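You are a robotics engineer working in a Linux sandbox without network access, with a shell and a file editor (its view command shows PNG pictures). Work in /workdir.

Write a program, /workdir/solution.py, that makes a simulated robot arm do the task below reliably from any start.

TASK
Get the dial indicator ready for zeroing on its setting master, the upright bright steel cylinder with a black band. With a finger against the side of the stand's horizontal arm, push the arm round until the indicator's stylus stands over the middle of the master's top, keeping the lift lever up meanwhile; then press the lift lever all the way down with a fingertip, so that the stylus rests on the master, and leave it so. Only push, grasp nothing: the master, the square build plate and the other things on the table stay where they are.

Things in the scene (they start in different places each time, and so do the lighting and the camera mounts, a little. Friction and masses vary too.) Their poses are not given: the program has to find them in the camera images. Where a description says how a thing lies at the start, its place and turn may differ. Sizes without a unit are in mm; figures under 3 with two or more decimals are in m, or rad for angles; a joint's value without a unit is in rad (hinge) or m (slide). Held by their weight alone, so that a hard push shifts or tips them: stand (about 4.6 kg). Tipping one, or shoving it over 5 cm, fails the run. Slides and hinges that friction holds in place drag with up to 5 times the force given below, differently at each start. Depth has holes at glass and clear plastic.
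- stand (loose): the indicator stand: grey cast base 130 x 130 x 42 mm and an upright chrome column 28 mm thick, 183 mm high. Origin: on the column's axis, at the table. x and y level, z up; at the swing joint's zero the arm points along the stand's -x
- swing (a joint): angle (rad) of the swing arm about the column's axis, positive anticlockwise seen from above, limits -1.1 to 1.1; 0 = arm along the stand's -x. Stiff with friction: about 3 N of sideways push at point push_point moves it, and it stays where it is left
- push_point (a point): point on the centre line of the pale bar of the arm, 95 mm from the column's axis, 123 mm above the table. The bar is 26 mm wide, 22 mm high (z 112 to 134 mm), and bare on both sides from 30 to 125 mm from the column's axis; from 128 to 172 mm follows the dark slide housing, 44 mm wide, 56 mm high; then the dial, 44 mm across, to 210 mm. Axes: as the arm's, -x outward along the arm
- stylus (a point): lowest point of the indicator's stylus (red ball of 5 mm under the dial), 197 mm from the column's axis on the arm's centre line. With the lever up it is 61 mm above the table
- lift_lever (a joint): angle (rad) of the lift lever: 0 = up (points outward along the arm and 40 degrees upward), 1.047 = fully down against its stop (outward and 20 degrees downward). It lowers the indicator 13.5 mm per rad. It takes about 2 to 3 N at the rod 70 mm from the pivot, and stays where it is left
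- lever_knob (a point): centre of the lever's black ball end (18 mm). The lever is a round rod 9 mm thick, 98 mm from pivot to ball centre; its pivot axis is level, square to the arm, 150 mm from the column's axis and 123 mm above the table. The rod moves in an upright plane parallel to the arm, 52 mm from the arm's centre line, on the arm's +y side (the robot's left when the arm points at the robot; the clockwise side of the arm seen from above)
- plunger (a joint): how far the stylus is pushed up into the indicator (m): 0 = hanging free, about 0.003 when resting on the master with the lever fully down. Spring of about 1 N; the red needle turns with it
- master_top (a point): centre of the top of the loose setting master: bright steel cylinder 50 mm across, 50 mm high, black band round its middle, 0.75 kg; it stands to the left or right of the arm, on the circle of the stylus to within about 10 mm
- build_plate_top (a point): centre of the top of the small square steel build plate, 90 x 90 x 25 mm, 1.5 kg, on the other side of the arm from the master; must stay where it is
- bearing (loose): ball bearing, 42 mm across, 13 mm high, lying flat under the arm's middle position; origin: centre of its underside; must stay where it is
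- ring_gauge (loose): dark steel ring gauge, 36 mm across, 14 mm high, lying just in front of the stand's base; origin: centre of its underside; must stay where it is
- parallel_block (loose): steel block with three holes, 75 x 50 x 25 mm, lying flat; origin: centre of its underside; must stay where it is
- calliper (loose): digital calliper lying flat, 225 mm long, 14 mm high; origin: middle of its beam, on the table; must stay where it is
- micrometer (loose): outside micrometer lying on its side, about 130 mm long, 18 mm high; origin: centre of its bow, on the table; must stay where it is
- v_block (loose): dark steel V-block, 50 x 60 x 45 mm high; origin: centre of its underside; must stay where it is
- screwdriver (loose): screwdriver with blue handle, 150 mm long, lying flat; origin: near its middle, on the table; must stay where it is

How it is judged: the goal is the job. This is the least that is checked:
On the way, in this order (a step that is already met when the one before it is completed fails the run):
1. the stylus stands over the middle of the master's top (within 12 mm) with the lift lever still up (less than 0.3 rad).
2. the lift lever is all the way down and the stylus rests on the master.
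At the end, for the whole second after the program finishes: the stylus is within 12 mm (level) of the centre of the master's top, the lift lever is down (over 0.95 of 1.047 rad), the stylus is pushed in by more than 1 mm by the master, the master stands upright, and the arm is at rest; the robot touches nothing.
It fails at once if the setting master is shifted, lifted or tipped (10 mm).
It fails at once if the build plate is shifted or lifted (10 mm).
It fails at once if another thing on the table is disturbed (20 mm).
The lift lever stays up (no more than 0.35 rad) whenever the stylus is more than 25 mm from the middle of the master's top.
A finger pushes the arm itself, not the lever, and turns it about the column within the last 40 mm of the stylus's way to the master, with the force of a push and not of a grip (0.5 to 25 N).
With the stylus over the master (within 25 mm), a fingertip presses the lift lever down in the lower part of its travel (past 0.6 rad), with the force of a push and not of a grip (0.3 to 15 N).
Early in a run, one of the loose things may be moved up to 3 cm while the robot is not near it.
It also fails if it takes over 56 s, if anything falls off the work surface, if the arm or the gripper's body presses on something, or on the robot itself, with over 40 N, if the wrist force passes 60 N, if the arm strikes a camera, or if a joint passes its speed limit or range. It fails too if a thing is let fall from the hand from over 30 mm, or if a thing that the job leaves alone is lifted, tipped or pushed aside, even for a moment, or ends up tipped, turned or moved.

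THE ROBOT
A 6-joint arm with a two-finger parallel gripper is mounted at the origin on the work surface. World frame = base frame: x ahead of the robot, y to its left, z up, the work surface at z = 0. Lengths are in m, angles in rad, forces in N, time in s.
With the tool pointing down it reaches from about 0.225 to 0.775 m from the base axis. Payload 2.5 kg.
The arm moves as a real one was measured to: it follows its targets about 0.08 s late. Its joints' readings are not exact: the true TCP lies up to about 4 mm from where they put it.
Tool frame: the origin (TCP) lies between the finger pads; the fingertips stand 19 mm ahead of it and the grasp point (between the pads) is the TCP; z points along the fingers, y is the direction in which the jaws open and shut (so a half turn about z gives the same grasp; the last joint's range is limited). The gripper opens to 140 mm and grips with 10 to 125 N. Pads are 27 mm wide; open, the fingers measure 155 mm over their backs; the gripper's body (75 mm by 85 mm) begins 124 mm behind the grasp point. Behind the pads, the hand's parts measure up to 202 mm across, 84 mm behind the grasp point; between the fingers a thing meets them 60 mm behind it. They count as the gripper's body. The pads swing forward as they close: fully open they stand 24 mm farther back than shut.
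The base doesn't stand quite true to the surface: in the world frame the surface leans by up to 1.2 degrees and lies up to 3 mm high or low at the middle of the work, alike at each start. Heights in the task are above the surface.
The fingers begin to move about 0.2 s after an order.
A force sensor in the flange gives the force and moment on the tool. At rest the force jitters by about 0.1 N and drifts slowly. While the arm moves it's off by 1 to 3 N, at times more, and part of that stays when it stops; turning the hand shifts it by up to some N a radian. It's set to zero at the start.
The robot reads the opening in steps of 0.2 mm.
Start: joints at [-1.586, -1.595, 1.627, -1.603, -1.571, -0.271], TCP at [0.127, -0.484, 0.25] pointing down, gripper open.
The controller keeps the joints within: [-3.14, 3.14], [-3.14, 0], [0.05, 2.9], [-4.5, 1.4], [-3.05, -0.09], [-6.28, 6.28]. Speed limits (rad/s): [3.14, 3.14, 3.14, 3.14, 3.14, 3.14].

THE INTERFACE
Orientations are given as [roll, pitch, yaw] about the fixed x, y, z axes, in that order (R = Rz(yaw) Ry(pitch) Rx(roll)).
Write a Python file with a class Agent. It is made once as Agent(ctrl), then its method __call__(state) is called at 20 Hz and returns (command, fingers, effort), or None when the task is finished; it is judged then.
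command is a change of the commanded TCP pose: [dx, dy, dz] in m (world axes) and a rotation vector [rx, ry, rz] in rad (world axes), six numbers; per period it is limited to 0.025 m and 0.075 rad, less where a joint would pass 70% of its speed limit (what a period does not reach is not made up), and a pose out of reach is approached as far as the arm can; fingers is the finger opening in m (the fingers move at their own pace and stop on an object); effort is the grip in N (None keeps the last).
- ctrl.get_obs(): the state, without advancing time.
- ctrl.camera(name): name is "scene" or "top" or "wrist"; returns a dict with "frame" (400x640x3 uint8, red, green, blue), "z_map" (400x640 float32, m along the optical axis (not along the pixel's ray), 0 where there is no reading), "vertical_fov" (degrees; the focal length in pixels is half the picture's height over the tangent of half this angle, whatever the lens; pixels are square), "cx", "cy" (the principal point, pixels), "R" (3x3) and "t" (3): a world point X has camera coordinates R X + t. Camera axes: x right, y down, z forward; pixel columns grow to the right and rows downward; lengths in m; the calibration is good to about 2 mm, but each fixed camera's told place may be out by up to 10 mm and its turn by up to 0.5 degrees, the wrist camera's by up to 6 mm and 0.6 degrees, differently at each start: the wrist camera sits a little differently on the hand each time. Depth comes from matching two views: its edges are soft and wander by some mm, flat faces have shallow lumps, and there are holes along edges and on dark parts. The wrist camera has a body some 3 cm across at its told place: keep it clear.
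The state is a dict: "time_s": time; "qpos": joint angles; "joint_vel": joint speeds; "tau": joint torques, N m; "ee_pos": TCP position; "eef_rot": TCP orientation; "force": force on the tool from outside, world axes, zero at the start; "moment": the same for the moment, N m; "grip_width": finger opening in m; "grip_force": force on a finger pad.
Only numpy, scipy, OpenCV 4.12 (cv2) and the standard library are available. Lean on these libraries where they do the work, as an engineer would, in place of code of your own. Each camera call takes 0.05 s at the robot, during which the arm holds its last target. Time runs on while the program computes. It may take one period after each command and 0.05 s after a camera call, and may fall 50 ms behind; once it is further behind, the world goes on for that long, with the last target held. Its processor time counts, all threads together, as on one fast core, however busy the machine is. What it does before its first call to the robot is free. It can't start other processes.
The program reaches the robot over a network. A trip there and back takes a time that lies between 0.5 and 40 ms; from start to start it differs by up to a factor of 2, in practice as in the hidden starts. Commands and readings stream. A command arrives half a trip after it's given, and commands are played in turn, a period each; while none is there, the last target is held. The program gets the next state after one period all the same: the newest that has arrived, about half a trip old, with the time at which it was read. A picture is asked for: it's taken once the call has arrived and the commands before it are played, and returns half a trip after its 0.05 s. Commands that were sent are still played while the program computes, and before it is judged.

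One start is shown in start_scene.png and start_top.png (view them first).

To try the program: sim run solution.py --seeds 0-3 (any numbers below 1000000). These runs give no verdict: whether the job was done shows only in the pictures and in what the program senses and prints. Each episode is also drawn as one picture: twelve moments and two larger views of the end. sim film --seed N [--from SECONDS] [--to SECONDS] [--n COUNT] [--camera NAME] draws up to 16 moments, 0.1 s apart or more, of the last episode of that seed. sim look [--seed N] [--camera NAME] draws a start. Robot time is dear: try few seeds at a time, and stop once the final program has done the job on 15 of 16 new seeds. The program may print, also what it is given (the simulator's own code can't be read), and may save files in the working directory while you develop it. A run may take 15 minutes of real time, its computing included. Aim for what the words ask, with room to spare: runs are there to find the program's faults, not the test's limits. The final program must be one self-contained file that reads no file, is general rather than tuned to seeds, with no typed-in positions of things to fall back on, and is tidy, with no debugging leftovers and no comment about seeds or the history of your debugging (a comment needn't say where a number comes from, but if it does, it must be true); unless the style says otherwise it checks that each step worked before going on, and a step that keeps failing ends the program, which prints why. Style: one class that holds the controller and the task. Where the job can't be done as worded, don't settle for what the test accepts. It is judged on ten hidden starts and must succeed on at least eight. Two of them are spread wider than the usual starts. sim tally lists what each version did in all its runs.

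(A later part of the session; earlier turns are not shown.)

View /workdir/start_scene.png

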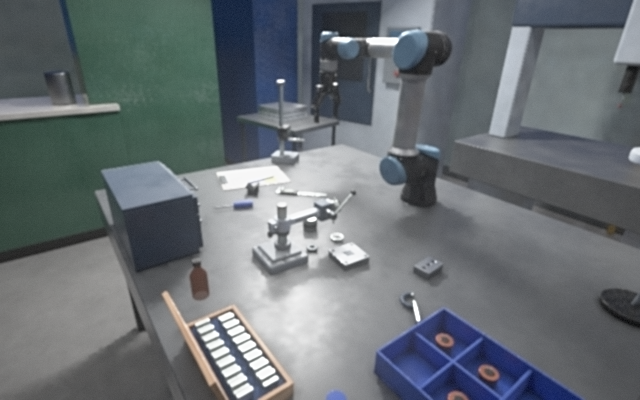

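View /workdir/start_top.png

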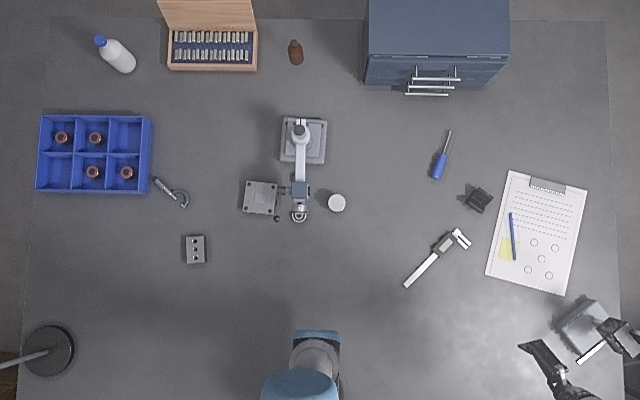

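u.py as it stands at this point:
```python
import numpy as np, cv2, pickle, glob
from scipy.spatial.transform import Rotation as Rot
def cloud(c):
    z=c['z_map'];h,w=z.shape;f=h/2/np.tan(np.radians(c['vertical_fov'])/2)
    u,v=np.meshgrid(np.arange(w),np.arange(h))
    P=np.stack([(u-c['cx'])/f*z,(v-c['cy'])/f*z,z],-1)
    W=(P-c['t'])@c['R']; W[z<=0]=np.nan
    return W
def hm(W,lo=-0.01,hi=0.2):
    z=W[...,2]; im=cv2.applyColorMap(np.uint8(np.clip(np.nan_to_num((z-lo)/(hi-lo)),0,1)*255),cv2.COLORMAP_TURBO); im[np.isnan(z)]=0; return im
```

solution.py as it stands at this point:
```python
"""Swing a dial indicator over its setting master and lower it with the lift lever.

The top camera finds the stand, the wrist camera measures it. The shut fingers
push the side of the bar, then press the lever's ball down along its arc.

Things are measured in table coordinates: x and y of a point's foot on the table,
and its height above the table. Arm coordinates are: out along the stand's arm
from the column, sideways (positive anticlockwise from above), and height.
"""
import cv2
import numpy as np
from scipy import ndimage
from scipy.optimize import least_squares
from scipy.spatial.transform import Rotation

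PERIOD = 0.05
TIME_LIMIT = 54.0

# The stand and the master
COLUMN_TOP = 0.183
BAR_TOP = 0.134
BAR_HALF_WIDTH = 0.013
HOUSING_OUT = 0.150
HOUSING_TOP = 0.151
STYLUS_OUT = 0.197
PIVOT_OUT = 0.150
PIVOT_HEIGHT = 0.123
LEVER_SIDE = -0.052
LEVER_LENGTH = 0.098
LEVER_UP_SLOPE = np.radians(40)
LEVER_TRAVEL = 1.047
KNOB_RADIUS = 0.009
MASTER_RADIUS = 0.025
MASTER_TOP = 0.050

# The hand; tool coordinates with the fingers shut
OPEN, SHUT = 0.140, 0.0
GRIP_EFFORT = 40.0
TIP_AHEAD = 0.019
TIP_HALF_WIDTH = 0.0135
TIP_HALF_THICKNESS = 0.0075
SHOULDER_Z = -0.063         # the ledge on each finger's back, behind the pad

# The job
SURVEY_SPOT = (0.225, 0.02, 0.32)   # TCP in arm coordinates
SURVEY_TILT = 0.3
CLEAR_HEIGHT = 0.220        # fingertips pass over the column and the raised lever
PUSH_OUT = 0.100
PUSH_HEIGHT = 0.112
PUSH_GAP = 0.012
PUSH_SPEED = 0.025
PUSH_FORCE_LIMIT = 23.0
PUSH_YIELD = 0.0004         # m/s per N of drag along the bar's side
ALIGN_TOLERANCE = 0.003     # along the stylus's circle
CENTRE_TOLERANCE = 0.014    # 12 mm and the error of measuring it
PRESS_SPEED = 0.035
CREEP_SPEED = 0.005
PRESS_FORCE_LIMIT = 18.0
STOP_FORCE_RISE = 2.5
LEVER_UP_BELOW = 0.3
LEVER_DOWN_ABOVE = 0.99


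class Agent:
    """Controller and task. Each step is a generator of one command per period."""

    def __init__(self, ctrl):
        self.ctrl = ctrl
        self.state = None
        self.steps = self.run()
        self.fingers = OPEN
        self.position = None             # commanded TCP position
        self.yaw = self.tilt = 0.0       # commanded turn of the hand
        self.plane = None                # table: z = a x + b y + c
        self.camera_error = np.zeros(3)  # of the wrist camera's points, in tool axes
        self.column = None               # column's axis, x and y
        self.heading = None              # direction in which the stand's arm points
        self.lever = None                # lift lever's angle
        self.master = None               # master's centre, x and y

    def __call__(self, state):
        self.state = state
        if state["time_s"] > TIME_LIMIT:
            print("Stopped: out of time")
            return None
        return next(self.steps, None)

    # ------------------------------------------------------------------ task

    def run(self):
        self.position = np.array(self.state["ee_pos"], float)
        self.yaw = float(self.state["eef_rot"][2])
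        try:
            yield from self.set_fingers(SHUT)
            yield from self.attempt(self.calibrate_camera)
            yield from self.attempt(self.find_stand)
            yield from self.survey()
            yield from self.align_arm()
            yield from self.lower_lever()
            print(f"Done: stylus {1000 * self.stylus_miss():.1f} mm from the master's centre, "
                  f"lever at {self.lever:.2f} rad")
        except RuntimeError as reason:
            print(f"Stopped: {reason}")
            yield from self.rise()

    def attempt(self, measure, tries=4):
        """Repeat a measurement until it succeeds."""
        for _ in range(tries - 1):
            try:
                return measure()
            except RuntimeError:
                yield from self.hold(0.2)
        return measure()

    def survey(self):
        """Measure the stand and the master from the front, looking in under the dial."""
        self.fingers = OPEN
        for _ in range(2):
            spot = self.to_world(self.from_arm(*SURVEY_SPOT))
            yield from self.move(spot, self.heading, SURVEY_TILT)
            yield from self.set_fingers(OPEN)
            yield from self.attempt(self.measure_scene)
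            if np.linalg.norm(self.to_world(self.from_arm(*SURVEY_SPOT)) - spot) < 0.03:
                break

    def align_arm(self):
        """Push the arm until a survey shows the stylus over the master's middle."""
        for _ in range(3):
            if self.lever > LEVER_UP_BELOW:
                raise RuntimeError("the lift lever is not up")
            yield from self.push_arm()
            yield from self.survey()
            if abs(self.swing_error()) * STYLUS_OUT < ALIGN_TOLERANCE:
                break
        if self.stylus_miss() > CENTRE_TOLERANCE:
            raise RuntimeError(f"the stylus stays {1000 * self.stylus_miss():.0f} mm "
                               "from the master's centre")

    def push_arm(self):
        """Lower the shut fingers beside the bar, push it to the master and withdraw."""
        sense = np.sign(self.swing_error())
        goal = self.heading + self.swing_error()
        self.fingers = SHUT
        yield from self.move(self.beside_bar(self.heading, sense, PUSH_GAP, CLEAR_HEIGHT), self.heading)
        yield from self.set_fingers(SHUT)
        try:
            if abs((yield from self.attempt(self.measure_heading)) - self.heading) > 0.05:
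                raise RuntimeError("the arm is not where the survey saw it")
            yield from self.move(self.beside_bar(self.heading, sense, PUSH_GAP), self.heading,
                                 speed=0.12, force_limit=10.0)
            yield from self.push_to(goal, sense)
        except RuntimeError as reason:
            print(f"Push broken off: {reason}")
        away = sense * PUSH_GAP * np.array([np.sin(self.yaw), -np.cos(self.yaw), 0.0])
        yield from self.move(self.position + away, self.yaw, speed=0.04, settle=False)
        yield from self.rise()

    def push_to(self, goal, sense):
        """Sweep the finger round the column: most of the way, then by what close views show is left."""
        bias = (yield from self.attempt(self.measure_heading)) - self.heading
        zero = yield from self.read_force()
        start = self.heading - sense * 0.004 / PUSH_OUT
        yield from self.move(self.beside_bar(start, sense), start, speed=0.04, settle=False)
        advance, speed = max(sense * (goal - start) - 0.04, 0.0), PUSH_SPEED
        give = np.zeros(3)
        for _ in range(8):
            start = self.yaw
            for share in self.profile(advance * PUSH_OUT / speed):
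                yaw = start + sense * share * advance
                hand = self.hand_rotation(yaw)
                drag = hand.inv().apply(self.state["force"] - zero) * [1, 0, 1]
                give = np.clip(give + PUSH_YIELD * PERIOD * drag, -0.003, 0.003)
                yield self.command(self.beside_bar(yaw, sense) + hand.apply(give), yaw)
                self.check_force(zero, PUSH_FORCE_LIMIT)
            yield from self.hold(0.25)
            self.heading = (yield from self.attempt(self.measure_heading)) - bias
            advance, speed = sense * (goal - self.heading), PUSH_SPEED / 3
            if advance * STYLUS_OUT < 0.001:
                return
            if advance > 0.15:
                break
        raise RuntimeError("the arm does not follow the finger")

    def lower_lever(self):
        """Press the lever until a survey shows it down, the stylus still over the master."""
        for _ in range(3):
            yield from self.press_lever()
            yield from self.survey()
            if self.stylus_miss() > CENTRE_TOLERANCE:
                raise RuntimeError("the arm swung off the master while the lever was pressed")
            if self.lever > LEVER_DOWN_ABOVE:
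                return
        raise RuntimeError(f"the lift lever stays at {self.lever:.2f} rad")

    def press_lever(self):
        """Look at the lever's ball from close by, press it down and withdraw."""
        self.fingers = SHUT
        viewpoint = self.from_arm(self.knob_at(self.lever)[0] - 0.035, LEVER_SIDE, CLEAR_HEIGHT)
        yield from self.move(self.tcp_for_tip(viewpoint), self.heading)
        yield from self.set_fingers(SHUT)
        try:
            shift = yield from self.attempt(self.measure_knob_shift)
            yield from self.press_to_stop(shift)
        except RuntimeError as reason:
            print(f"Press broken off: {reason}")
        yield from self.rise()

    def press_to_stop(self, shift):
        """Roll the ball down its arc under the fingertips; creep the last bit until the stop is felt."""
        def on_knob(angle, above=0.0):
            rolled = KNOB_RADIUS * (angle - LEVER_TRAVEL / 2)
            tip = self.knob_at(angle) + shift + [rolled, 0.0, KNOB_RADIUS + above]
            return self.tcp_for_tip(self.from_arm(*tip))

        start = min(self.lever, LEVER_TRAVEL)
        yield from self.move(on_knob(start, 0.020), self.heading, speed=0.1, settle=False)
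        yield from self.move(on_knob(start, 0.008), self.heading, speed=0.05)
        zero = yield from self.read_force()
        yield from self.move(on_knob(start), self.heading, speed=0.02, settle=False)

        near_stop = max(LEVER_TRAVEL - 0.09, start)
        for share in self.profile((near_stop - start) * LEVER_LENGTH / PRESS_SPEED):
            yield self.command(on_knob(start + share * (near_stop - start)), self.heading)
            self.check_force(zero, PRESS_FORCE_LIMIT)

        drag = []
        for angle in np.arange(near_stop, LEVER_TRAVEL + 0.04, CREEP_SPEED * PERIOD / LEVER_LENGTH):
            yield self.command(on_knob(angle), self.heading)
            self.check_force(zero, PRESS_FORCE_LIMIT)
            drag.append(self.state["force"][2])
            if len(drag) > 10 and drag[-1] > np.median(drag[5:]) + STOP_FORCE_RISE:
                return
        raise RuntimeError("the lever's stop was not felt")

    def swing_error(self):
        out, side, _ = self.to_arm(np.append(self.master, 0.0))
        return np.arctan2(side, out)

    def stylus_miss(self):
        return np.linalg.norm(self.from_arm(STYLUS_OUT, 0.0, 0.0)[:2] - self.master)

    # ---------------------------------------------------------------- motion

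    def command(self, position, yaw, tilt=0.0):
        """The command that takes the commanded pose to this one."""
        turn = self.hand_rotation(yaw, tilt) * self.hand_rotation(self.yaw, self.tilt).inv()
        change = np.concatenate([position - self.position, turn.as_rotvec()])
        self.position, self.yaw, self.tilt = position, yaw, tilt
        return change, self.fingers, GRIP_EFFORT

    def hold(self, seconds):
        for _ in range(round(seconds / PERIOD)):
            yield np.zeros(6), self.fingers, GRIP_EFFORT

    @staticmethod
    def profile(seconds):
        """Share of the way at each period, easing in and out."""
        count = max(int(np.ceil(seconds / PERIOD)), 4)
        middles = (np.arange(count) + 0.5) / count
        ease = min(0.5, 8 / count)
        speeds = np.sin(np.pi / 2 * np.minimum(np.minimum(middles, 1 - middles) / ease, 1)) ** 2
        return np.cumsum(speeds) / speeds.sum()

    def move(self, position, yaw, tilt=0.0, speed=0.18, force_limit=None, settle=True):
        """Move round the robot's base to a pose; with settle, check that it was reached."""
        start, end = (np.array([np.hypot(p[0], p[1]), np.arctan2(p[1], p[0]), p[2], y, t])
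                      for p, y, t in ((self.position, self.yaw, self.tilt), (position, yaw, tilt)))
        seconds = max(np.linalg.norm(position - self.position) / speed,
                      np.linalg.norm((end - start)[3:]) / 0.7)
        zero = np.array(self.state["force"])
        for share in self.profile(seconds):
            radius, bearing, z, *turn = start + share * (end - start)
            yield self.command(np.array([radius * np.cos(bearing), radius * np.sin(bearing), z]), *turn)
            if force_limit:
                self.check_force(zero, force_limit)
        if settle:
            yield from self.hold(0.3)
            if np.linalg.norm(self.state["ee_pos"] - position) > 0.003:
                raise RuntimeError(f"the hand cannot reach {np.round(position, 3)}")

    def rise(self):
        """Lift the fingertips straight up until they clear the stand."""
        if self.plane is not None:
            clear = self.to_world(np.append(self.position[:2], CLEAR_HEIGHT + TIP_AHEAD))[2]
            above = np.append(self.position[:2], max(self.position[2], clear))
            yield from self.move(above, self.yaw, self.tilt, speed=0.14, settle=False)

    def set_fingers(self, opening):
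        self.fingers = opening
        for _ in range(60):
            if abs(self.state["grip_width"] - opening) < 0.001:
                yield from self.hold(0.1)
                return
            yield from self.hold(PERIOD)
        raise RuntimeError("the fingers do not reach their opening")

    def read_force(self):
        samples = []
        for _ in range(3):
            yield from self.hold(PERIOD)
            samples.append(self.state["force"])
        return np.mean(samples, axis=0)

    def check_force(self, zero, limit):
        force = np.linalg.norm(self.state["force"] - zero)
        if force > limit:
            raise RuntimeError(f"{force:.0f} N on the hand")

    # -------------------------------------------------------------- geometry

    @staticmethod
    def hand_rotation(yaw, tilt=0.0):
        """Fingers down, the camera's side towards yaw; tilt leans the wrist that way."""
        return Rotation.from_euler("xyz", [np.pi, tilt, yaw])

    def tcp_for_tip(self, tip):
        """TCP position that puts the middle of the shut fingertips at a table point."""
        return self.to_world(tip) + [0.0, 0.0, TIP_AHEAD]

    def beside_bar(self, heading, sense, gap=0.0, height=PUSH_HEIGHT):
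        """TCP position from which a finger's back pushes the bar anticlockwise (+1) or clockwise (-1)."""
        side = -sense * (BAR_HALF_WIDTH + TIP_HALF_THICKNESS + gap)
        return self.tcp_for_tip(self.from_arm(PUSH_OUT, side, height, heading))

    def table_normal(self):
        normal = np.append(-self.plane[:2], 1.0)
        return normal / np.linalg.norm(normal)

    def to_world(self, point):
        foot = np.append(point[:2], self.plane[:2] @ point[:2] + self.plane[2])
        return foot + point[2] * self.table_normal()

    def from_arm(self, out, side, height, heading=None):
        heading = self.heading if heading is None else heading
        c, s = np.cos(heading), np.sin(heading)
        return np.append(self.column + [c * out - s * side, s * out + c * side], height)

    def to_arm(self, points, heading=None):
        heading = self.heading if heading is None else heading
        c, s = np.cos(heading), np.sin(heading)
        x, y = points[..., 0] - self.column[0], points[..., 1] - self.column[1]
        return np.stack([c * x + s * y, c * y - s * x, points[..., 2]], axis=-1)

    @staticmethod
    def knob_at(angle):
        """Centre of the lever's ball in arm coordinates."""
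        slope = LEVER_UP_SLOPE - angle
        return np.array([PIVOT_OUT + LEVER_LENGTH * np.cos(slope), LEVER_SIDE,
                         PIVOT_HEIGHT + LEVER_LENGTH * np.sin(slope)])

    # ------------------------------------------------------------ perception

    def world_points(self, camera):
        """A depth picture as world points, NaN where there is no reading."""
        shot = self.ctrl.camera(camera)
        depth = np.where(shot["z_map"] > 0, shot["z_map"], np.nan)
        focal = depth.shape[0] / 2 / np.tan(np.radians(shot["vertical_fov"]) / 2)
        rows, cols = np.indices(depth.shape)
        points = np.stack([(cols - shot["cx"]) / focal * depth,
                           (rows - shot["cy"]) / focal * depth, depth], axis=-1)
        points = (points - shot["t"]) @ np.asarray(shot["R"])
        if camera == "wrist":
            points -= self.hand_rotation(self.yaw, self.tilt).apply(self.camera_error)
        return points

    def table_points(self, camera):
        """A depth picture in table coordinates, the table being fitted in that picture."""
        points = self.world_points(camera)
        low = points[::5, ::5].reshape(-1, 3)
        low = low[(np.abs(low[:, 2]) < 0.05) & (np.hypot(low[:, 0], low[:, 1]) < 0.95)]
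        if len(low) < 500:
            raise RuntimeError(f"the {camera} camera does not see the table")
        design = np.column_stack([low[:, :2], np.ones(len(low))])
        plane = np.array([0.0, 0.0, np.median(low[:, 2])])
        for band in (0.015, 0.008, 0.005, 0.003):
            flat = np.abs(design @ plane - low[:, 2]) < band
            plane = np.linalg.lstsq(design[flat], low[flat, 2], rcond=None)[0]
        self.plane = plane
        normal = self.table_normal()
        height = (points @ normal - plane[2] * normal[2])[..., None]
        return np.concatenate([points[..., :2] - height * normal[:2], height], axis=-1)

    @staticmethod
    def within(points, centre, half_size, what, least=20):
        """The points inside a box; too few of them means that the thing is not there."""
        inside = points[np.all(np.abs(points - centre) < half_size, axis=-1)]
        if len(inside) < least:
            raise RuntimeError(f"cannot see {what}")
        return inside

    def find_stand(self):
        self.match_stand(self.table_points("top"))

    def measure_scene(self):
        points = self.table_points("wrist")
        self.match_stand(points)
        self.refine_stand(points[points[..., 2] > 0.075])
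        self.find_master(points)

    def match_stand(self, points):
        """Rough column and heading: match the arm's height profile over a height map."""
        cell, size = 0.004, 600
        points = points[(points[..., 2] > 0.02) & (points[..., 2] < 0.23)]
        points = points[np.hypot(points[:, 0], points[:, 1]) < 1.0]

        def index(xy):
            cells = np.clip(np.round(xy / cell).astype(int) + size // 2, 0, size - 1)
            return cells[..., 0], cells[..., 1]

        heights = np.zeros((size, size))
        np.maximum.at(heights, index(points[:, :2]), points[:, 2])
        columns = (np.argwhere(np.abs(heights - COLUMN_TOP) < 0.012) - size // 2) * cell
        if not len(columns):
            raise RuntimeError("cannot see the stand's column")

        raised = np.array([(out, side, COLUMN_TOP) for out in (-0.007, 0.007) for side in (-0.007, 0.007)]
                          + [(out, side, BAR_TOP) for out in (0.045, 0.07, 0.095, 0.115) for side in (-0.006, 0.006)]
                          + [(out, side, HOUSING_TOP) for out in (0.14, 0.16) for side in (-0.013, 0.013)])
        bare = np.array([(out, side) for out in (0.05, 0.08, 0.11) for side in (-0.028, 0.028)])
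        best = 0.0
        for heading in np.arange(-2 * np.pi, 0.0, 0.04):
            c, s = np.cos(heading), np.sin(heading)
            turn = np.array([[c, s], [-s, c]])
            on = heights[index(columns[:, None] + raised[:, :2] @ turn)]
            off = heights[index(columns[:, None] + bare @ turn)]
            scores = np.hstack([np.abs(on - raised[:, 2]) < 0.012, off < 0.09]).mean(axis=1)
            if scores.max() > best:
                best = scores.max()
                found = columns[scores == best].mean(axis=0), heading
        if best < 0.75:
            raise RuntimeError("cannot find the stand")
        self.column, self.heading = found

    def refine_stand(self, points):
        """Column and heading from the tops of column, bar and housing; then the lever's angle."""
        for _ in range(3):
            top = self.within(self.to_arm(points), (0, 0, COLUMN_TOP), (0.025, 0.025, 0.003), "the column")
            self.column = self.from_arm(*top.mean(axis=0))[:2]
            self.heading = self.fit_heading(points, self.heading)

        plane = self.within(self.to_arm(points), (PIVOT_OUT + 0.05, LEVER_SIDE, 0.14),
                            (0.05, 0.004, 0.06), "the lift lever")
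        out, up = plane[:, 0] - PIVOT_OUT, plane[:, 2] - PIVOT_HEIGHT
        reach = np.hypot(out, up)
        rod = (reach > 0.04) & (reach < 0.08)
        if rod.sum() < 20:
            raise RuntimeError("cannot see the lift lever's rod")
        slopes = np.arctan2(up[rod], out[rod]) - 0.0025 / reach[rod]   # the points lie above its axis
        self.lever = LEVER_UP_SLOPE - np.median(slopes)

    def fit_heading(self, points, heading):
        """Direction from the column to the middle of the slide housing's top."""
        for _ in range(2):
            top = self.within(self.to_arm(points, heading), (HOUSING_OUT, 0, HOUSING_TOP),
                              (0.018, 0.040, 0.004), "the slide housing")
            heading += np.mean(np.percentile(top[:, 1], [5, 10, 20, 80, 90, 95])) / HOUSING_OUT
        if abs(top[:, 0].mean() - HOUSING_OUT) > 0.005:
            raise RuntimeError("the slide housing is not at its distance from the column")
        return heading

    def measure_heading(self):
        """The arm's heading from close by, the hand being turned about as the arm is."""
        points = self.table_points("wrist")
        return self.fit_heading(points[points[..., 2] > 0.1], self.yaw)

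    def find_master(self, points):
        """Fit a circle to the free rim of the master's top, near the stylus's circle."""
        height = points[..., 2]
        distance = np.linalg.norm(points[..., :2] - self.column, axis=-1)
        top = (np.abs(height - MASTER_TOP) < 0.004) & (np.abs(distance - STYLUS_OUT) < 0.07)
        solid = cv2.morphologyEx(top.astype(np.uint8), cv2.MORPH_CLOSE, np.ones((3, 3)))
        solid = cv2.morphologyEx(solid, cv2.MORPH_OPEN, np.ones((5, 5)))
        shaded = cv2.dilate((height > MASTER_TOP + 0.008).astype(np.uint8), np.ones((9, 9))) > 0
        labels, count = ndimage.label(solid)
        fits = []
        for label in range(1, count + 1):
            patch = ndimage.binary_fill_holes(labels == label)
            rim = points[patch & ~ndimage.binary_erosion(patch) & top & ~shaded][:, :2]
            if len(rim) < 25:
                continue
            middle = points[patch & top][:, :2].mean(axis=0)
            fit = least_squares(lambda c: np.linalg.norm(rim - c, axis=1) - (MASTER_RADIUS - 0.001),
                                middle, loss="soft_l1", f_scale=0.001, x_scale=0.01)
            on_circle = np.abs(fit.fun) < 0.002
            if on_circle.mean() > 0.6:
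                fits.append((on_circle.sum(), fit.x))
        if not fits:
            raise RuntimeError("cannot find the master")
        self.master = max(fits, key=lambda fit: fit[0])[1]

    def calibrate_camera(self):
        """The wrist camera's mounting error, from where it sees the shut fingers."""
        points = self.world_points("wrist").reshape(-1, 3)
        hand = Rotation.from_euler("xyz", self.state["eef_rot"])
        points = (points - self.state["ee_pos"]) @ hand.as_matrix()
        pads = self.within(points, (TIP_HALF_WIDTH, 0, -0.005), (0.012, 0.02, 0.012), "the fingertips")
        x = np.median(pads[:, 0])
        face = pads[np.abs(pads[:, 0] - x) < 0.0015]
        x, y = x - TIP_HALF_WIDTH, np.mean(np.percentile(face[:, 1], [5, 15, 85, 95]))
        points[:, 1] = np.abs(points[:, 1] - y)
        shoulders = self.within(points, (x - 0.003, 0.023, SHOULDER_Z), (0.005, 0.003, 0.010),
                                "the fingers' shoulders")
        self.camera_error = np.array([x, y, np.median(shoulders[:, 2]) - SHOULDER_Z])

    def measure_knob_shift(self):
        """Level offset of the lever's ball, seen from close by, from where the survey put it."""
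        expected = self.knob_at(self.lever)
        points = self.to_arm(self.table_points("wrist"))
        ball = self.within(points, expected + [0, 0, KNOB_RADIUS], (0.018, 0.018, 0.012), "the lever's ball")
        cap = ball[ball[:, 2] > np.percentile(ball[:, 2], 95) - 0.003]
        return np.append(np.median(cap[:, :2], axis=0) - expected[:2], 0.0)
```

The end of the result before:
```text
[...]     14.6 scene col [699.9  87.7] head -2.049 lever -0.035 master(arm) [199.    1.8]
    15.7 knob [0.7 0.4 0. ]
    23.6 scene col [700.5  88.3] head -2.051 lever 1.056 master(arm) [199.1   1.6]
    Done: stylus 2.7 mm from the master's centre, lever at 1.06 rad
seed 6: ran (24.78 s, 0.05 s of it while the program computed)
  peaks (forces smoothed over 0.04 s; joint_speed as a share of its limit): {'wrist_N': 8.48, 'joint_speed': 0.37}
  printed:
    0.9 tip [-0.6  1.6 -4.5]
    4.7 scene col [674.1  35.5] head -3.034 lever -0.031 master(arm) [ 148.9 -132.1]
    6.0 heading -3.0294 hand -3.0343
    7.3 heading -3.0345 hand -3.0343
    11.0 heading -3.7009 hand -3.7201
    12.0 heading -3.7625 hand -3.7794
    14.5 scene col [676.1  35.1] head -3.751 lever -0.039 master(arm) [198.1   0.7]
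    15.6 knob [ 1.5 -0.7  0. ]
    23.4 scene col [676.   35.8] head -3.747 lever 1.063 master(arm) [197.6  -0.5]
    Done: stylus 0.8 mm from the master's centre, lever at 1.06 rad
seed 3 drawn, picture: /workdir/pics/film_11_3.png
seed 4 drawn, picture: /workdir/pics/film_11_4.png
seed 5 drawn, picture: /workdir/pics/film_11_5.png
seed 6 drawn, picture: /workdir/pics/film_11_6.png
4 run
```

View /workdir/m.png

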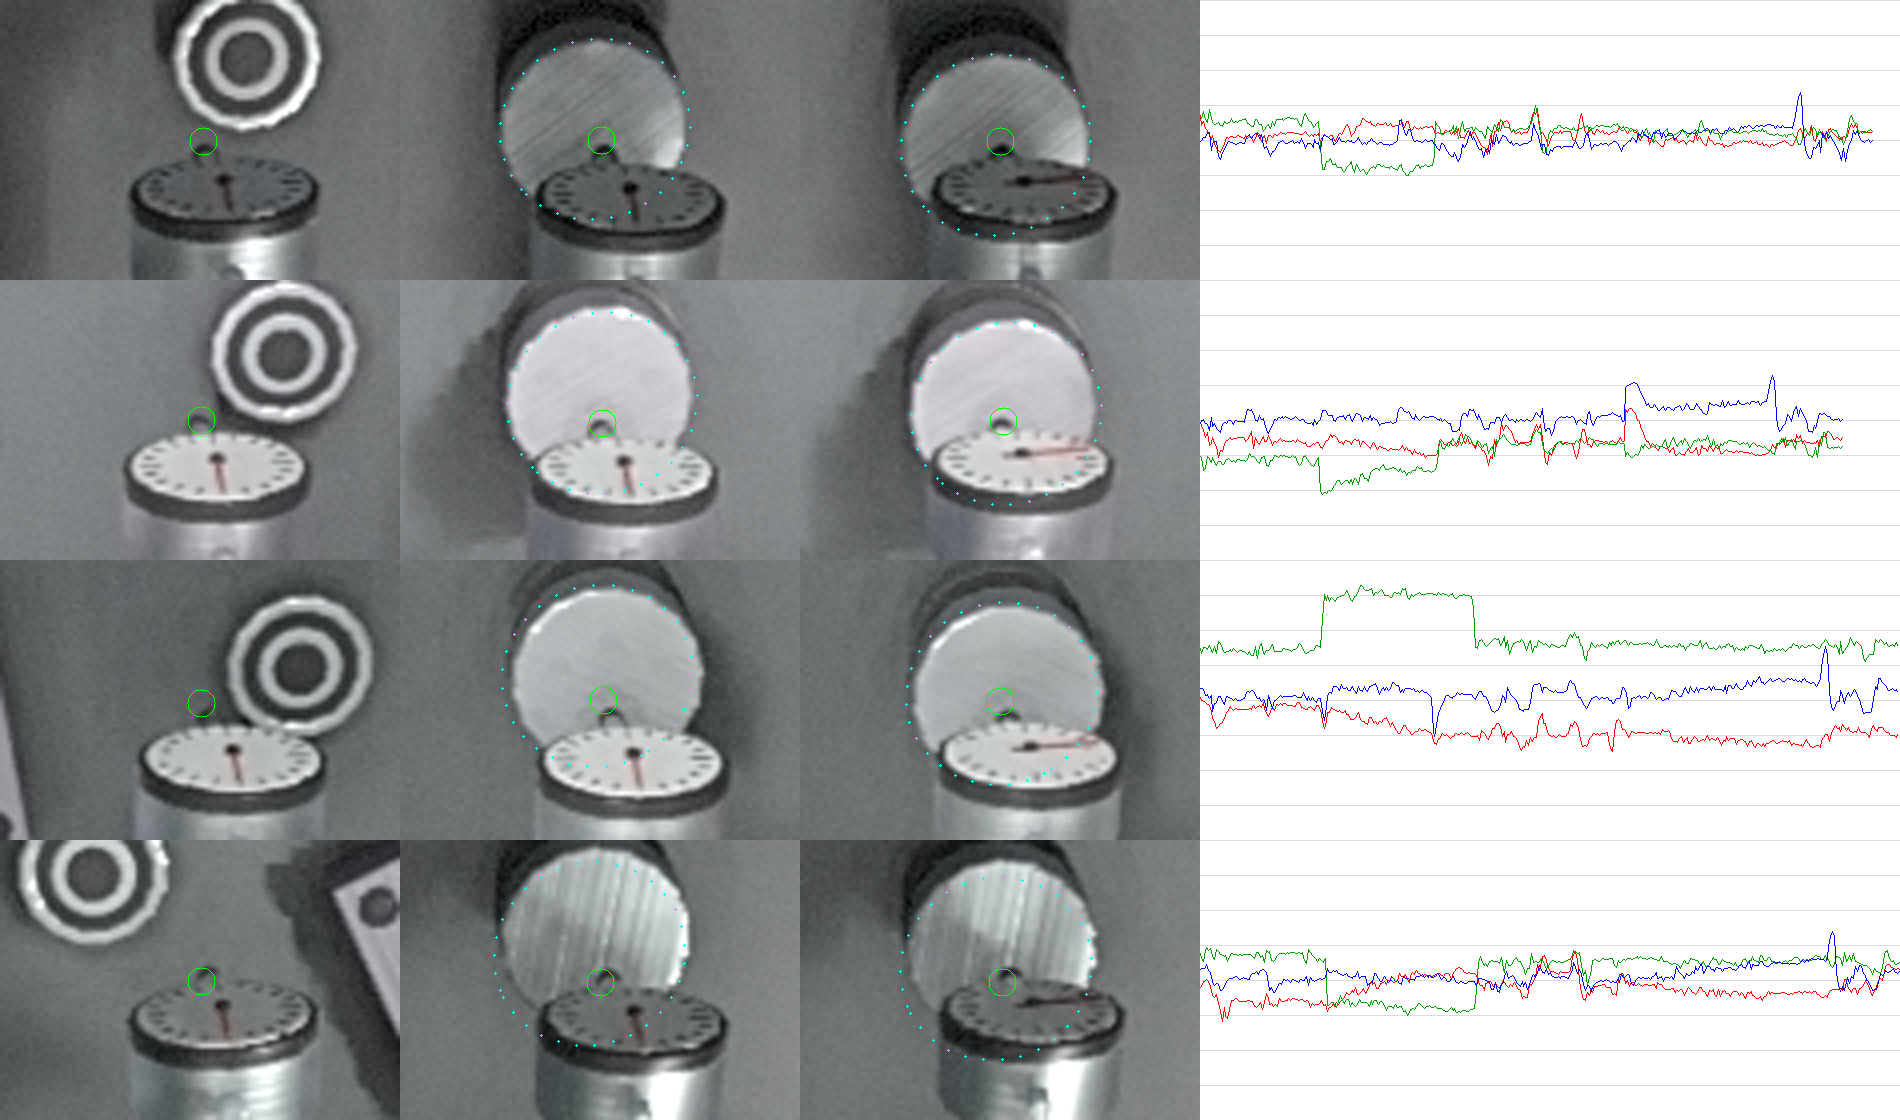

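```bash
cd /workdir; cat > stop.py <<'E'
from u import *
import sys
for f in sorted(glob.glob('d/r_*'))[-int(sys.argv[1]):]:
    d=pickle.load(open(f,'rb'));L=d['log']
    idx=[i for i,l in enumerate(L) if l[3][-1:]==['press_to_stop']]
    z=np.array([l[1][2] for l in L]);dz=-np.diff(z);i=idx[-1];n=0
    while .0002<dz[i-1-n]<.00028: n+=1
    F=np.array([l[0]['force'] for l in L])
    p=[j for j,l in enumerate(L) if l[3][-1:]==['push_to']]
    print(d['ev'][0]['tip'].round(4),'creep periods',n,'of 51; angle at stop %.3f'%(.957+n*.00255),'run %.1f peak %.1f'%(np.median(F[i-20:i-5,2])-F[i+25:i+45,2].mean(),F[i:i+5,2].max()-F[i+25:i+45,2].mean()))
E
python3 stop.py 4
cat > fault.py <<'E'

_Dev=Agent
class Agent(_Dev):
    np_=0;nl=0
    def push_to(s,goal,sense):
        s.np_+=1
        yield from super().push_to(goal+(sense*0.03 if s.np_==1 else 0),sense)
    def check_force(s,zero,limit):
        if limit==PRESS_FORCE_LIMIT:
            s.nl+=1
            if s.nl==35: raise RuntimeError('injected')
        super().check_force(zero,limit)
E
cat solution.py devtail.py fault.py > dev.py; sim run dev.py --seeds 7-8; python3 rev.py 2
```

View /workdir/m.png

```text
[ 0.0004 -0.0002 -0.0034] creep periods 35 of 51; angle at stop 1.046 run 2.2 peak 7.0
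[ 0.0008 -0.0003  0.0036] creep periods 19 of 51; angle at stop 1.005 run 2.1 peak 6.1
[-0.0006  0.0016 -0.0045] creep periods 28 of 51; angle at stop 1.028 run 1.4 peak 6.3
[0.004  0.0014 0.0016] creep periods 31 of 51; angle at stop 1.036 run 1.8 peak 6.0
seed 7: ran (35.21 s, 0.18 s of it while the program computed)
  peaks (forces smoothed over 0.04 s; joint_speed as a share of its limit): {'wrist_N': 8.41, 'joint_speed': 0.37}
  printed:
    0.9 tip [-0.7 -1.2 -1.8]
    4.7 scene col [705.2   4.5] head -3.030 lever 0.007 master(arm) [175.8  92.9]
    6.0 heading -3.0225 hand -3.0304
    7.3 heading -3.0285 hand -3.0304
    10.1 heading -2.5685 hand -2.5542
    11.1 heading -2.5089 hand -2.4979
    13.6 scene col [703.8   5.4] head -2.510 lever 0.007 master(arm) [197.9  -6.9]
    15.0 heading -2.4946 hand -2.5105
    16.3 heading -2.4935 hand -2.5105
    17.2 heading -2.4987 hand -2.5055
    17.9 heading -2.5236 hand -2.5353
    20.3 scene col [703.8   5.5] head -2.538 lever 0.007 master(arm) [197.9  -1.8]
    21.4 knob [0.7 1.  0. ]
    Press broken off: injected
    26.4 scene col [704.    5.2] head -2.540 lever 0.650 master(arm) [198.   -1.8]
    27.5 knob [-1.2  0.3  0. ]
    33.8 scene col [703.7   4.9] head -2.542 lever 1.055 master(arm) [197.9  -1. ]
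    Done: stylus 1.3 mm from the master's centre, lever at 1.06 rad
seed 8: ran (36.7 s, 0.22 s of it while the program computed)
  peaks (forces smoothed over 0.04 s; joint_speed as a share of its limit): {'wrist_N': 6.88, 'joint_speed': 0.37}
  printed:
    0.9 tip [-1.4 -1.8 -1.9]
    4.8 scene col [715.3  32.2] head -3.053 lever 0.053 master(arm) [ 155.4 -121.5]
    6.2 heading -3.0496 hand -3.0535
    7.5 heading -3.0472 hand -3.0535
    11.0 heading -3.7000 hand -3.7070
    11.8 heading -3.7409 hand -3.7476
    14.3 scene col [718.4  30.8] head -3.737 lever 0.050 master(arm) [196.6   3.9]
    15.6 heading -3.7426 hand -3.7367
    16.9 heading -3.7442 hand -3.7367
    17.8 heading -3.7411 hand -3.7570
    18.4 heading -3.7420 hand -3.7406
    18.9 heading -3.7347 hand -3.7232
    19.4 heading -3.7254 hand -3.7130
    21.9 scene col [718.5  31.2] head -3.717 lever 0.051 master(arm) [197.1   0.8]
    23.0 knob [ 1.2 -0.9  0. ]
    Press broken off: injected
    28.0 scene col [718.5  30.6] head -3.723 lever 0.717 master(arm) [197.   2.]
    29.1 knob [-1.4  0.2  0. ]
    35.2 scene col [718.3  30.5] head -3.724 lever 1.057 master(arm) [196.7   2. ]
    Done: stylus 2.0 mm from the master's centre, lever at 1.06 rad
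seed 7 drawn, picture: /workdir/pics/film_13_7.png
seed 8 drawn, picture: /workdir/pics/film_13_8.png
2 run
```

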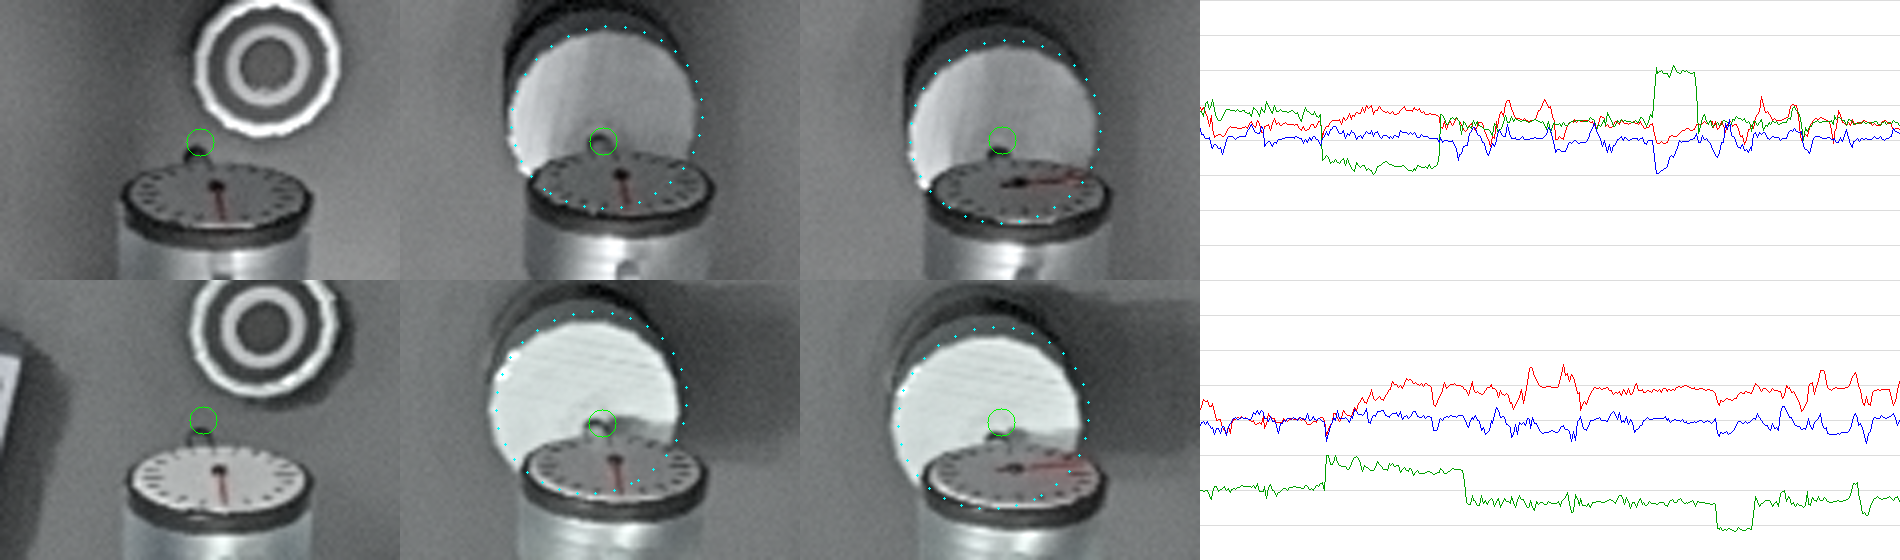

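```bash
cd /workdir; sed -i 's/LEVER_TRAVEL - 0.09, start/LEVER_TRAVEL - 0.12, start/; s/LEVER_TRAVEL + 0.04, CREEP/LEVER_TRAVEL + 0.05, CREEP/' solution.py
cat > marg.py <<'E'
from u import *
import solution as S, collections
cnt=collections.defaultdict(list)
class A(S.Agent):
    @staticmethod
    def within(p,c,h,what,least=20):
        r=S.Agent.within(p,c,h,what,least);cnt[what].append(len(r));return r
class C:
    def camera(s,n): return s.shot
rng=np.random.default_rng(0)
def deg(c,frac):
    c=dict(c);z=c['z_map'].copy();n=cv2.GaussianBlur(rng.normal(size=z.shape),(0,0),1.2);z[n>np.quantile(n,1-frac)]=0;c['z_map']=z;return c
def turn(c,ang,piv,sh):
    c=dict(c);R=Rot.from_euler('z',ang).as_matrix();T=piv+sh-R@piv
    c['R']=c['R']@R.T;c['t']=c['t']-c['R']@T;return c
for f in sorted(glob.glob('d/r_*'))[2:]:
    d=pickle.load(open(f,'rb'));c=C();a=A(c);out=[]
    c.shot=d['shots'][0];a.state=c.shot['st'];a.calibrate_camera();e0=a.camera_error.copy();a.camera_error=np.zeros(3)
    c.shot=deg(c.shot,.25);a.calibrate_camera();out.append(((a.camera_error-e0)*1e3).round(1));a.camera_error=np.zeros(3)
    c.shot=d['shots'][1];a.find_stand();c0,h0=a.column,a.heading;w=0
    for ang in (-.9,.7):
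        sh=np.r_[rng.uniform(-.1,.1,2),0];c.shot=turn(deg(d['shots'][1],.1),ang,np.r_[c0,0],sh);a.find_stand();w=max(w,np.linalg.norm(a.column-c0-sh[:2]),abs(a.heading-h0-ang)*.2)
    out.append(round(w*1e3,1))
    for e in d['ev']:
        if e['n']=='measure_scene':
            c.shot=d['shots'][e['i']];a.measure_scene();m=a.to_arm(np.r_[a.master,0])
            c.shot=deg(c.shot,.15)
            try: a.measure_scene();out.append(round(1e3*np.linalg.norm(m-a.to_arm(np.r_[a.master,0])),1))
            except RuntimeError as x: out.append(str(x))
    print(*out)
print({k:min(v) for k,v in cnt.items()})
E
python3 marg.py
```

```text
[ 0.  -0.3 -0.2] 12.0 cannot find the master 0.5 1.1
[0. 0. 0.] 5.4 0.8 0.4 1.2
[-0.  -0.1 -0.2] 12.0 0.8 cannot find the master 1.9
[-0.1  0.1  0.1] 4.0 0.5 0.2 2.7
[-0.  -0.1 -0.2] 4.0 0.6 0.9 cannot find the master 0.5 1.0
[0.  0.1 0.1] 4.0 0.3 cannot find the master cannot find the master 1.6 0.2
{'the fingertips': 335, "the fingers' shoulders": 259, 'the column': 289, 'the slide housing': 1212, 'the lift lever': 451}
```

```bash
cd /workdir; python3 - <<'E'
s=open('solution.py').read()
i=s.index("        solid = cv2.morphologyEx(top");j=s.index("            if len(rim) < 25")
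s=s[:i]+'''        solid = cv2.morphologyEx(top.astype(np.uint8), cv2.MORPH_CLOSE, np.ones((5, 5)))
        solid = cv2.morphologyEx(solid, cv2.MORPH_OPEN, np.ones((5, 5)))
        by_lower = cv2.dilate((height < MASTER_TOP - 0.004).astype(np.uint8), np.ones((5, 5))) > 0
        by_higher = cv2.dilate((height > MASTER_TOP + 0.008).astype(np.uint8), np.ones((9, 9))) > 0
        labels, count = ndimage.label(solid)
        fits = []
        for label in range(1, count + 1):
            patch = ndimage.binary_fill_holes(labels == label)
            rim = points[patch & ~ndimage.binary_erosion(patch) & top & by_lower & ~by_higher][:, :2]
'''+s[j:]
s=s.replace("if len(rim) < 25","if len(rim) < 20")
open('solution.py','w').write(s)
E
python3 marg.py; python3 - <<'E'
import sys; sys.path.insert(0,'/workdir')
from u import *
import solution as S
class C:
    def camera(s,n): return s.shot
for f in sorted(glob.glob('d/r_*')):
    d=pickle.load(open(f,'rb'));c=C();a=S.Agent(c);o=[]
    for e in d['ev']:
        if e['n']=='measure_scene':
            c.shot=d['shots'][e['i']];a.measure_scene();m=a.to_arm(np.r_[a.master,0]);a.column,a.heading=e['column'],e['heading']
            o.append(((m-a.to_arm(np.r_[e['master'],0]))[:2]*1e3).round(1))
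    print(*o)
E
```

```text
[ 0.  -0.3 -0.2] 12.0 1.1 0.5 0.9
[0. 0. 0.] 5.4 0.7 0.4 0.5
[-0.  -0.1 -0.2] 12.0 0.4 0.5 0.8
[-0.1  0.1  0.1] 4.0 0.1 0.3 0.9
[-0.  -0.1 -0.2] 4.0 0.0 0.7 1.0 0.5 0.8
[0.  0.1 0.1] 4.0 0.4 0.5 0.4 0.8 0.2
{'the fingertips': 335, "the fingers' shoulders": 259, 'the column': 289, 'the slide housing': 1212, 'the lift lever': 451}
[-0.2 -0.1] [0.  0.2] [0. 0.]
[0. 0.] [0. 0.] [0. 0.]
[0. 0.] [ 0. -0.] [-0.  0.]
[ 0. -0.] [0. 0.] [0. 0.]
[0.1 0. ] [-0. -0.] [ 0. -0.]
[-0. -0.] [-0.  0.] [0. 0.]
[0.2 0. ] [-0.  0.] [ 0. -0.] [-0.  0.] [ 0. -0.]
[-0.  0.] [0. 0.] [0. 0.] [0. 0.] [-0. -0.]
```

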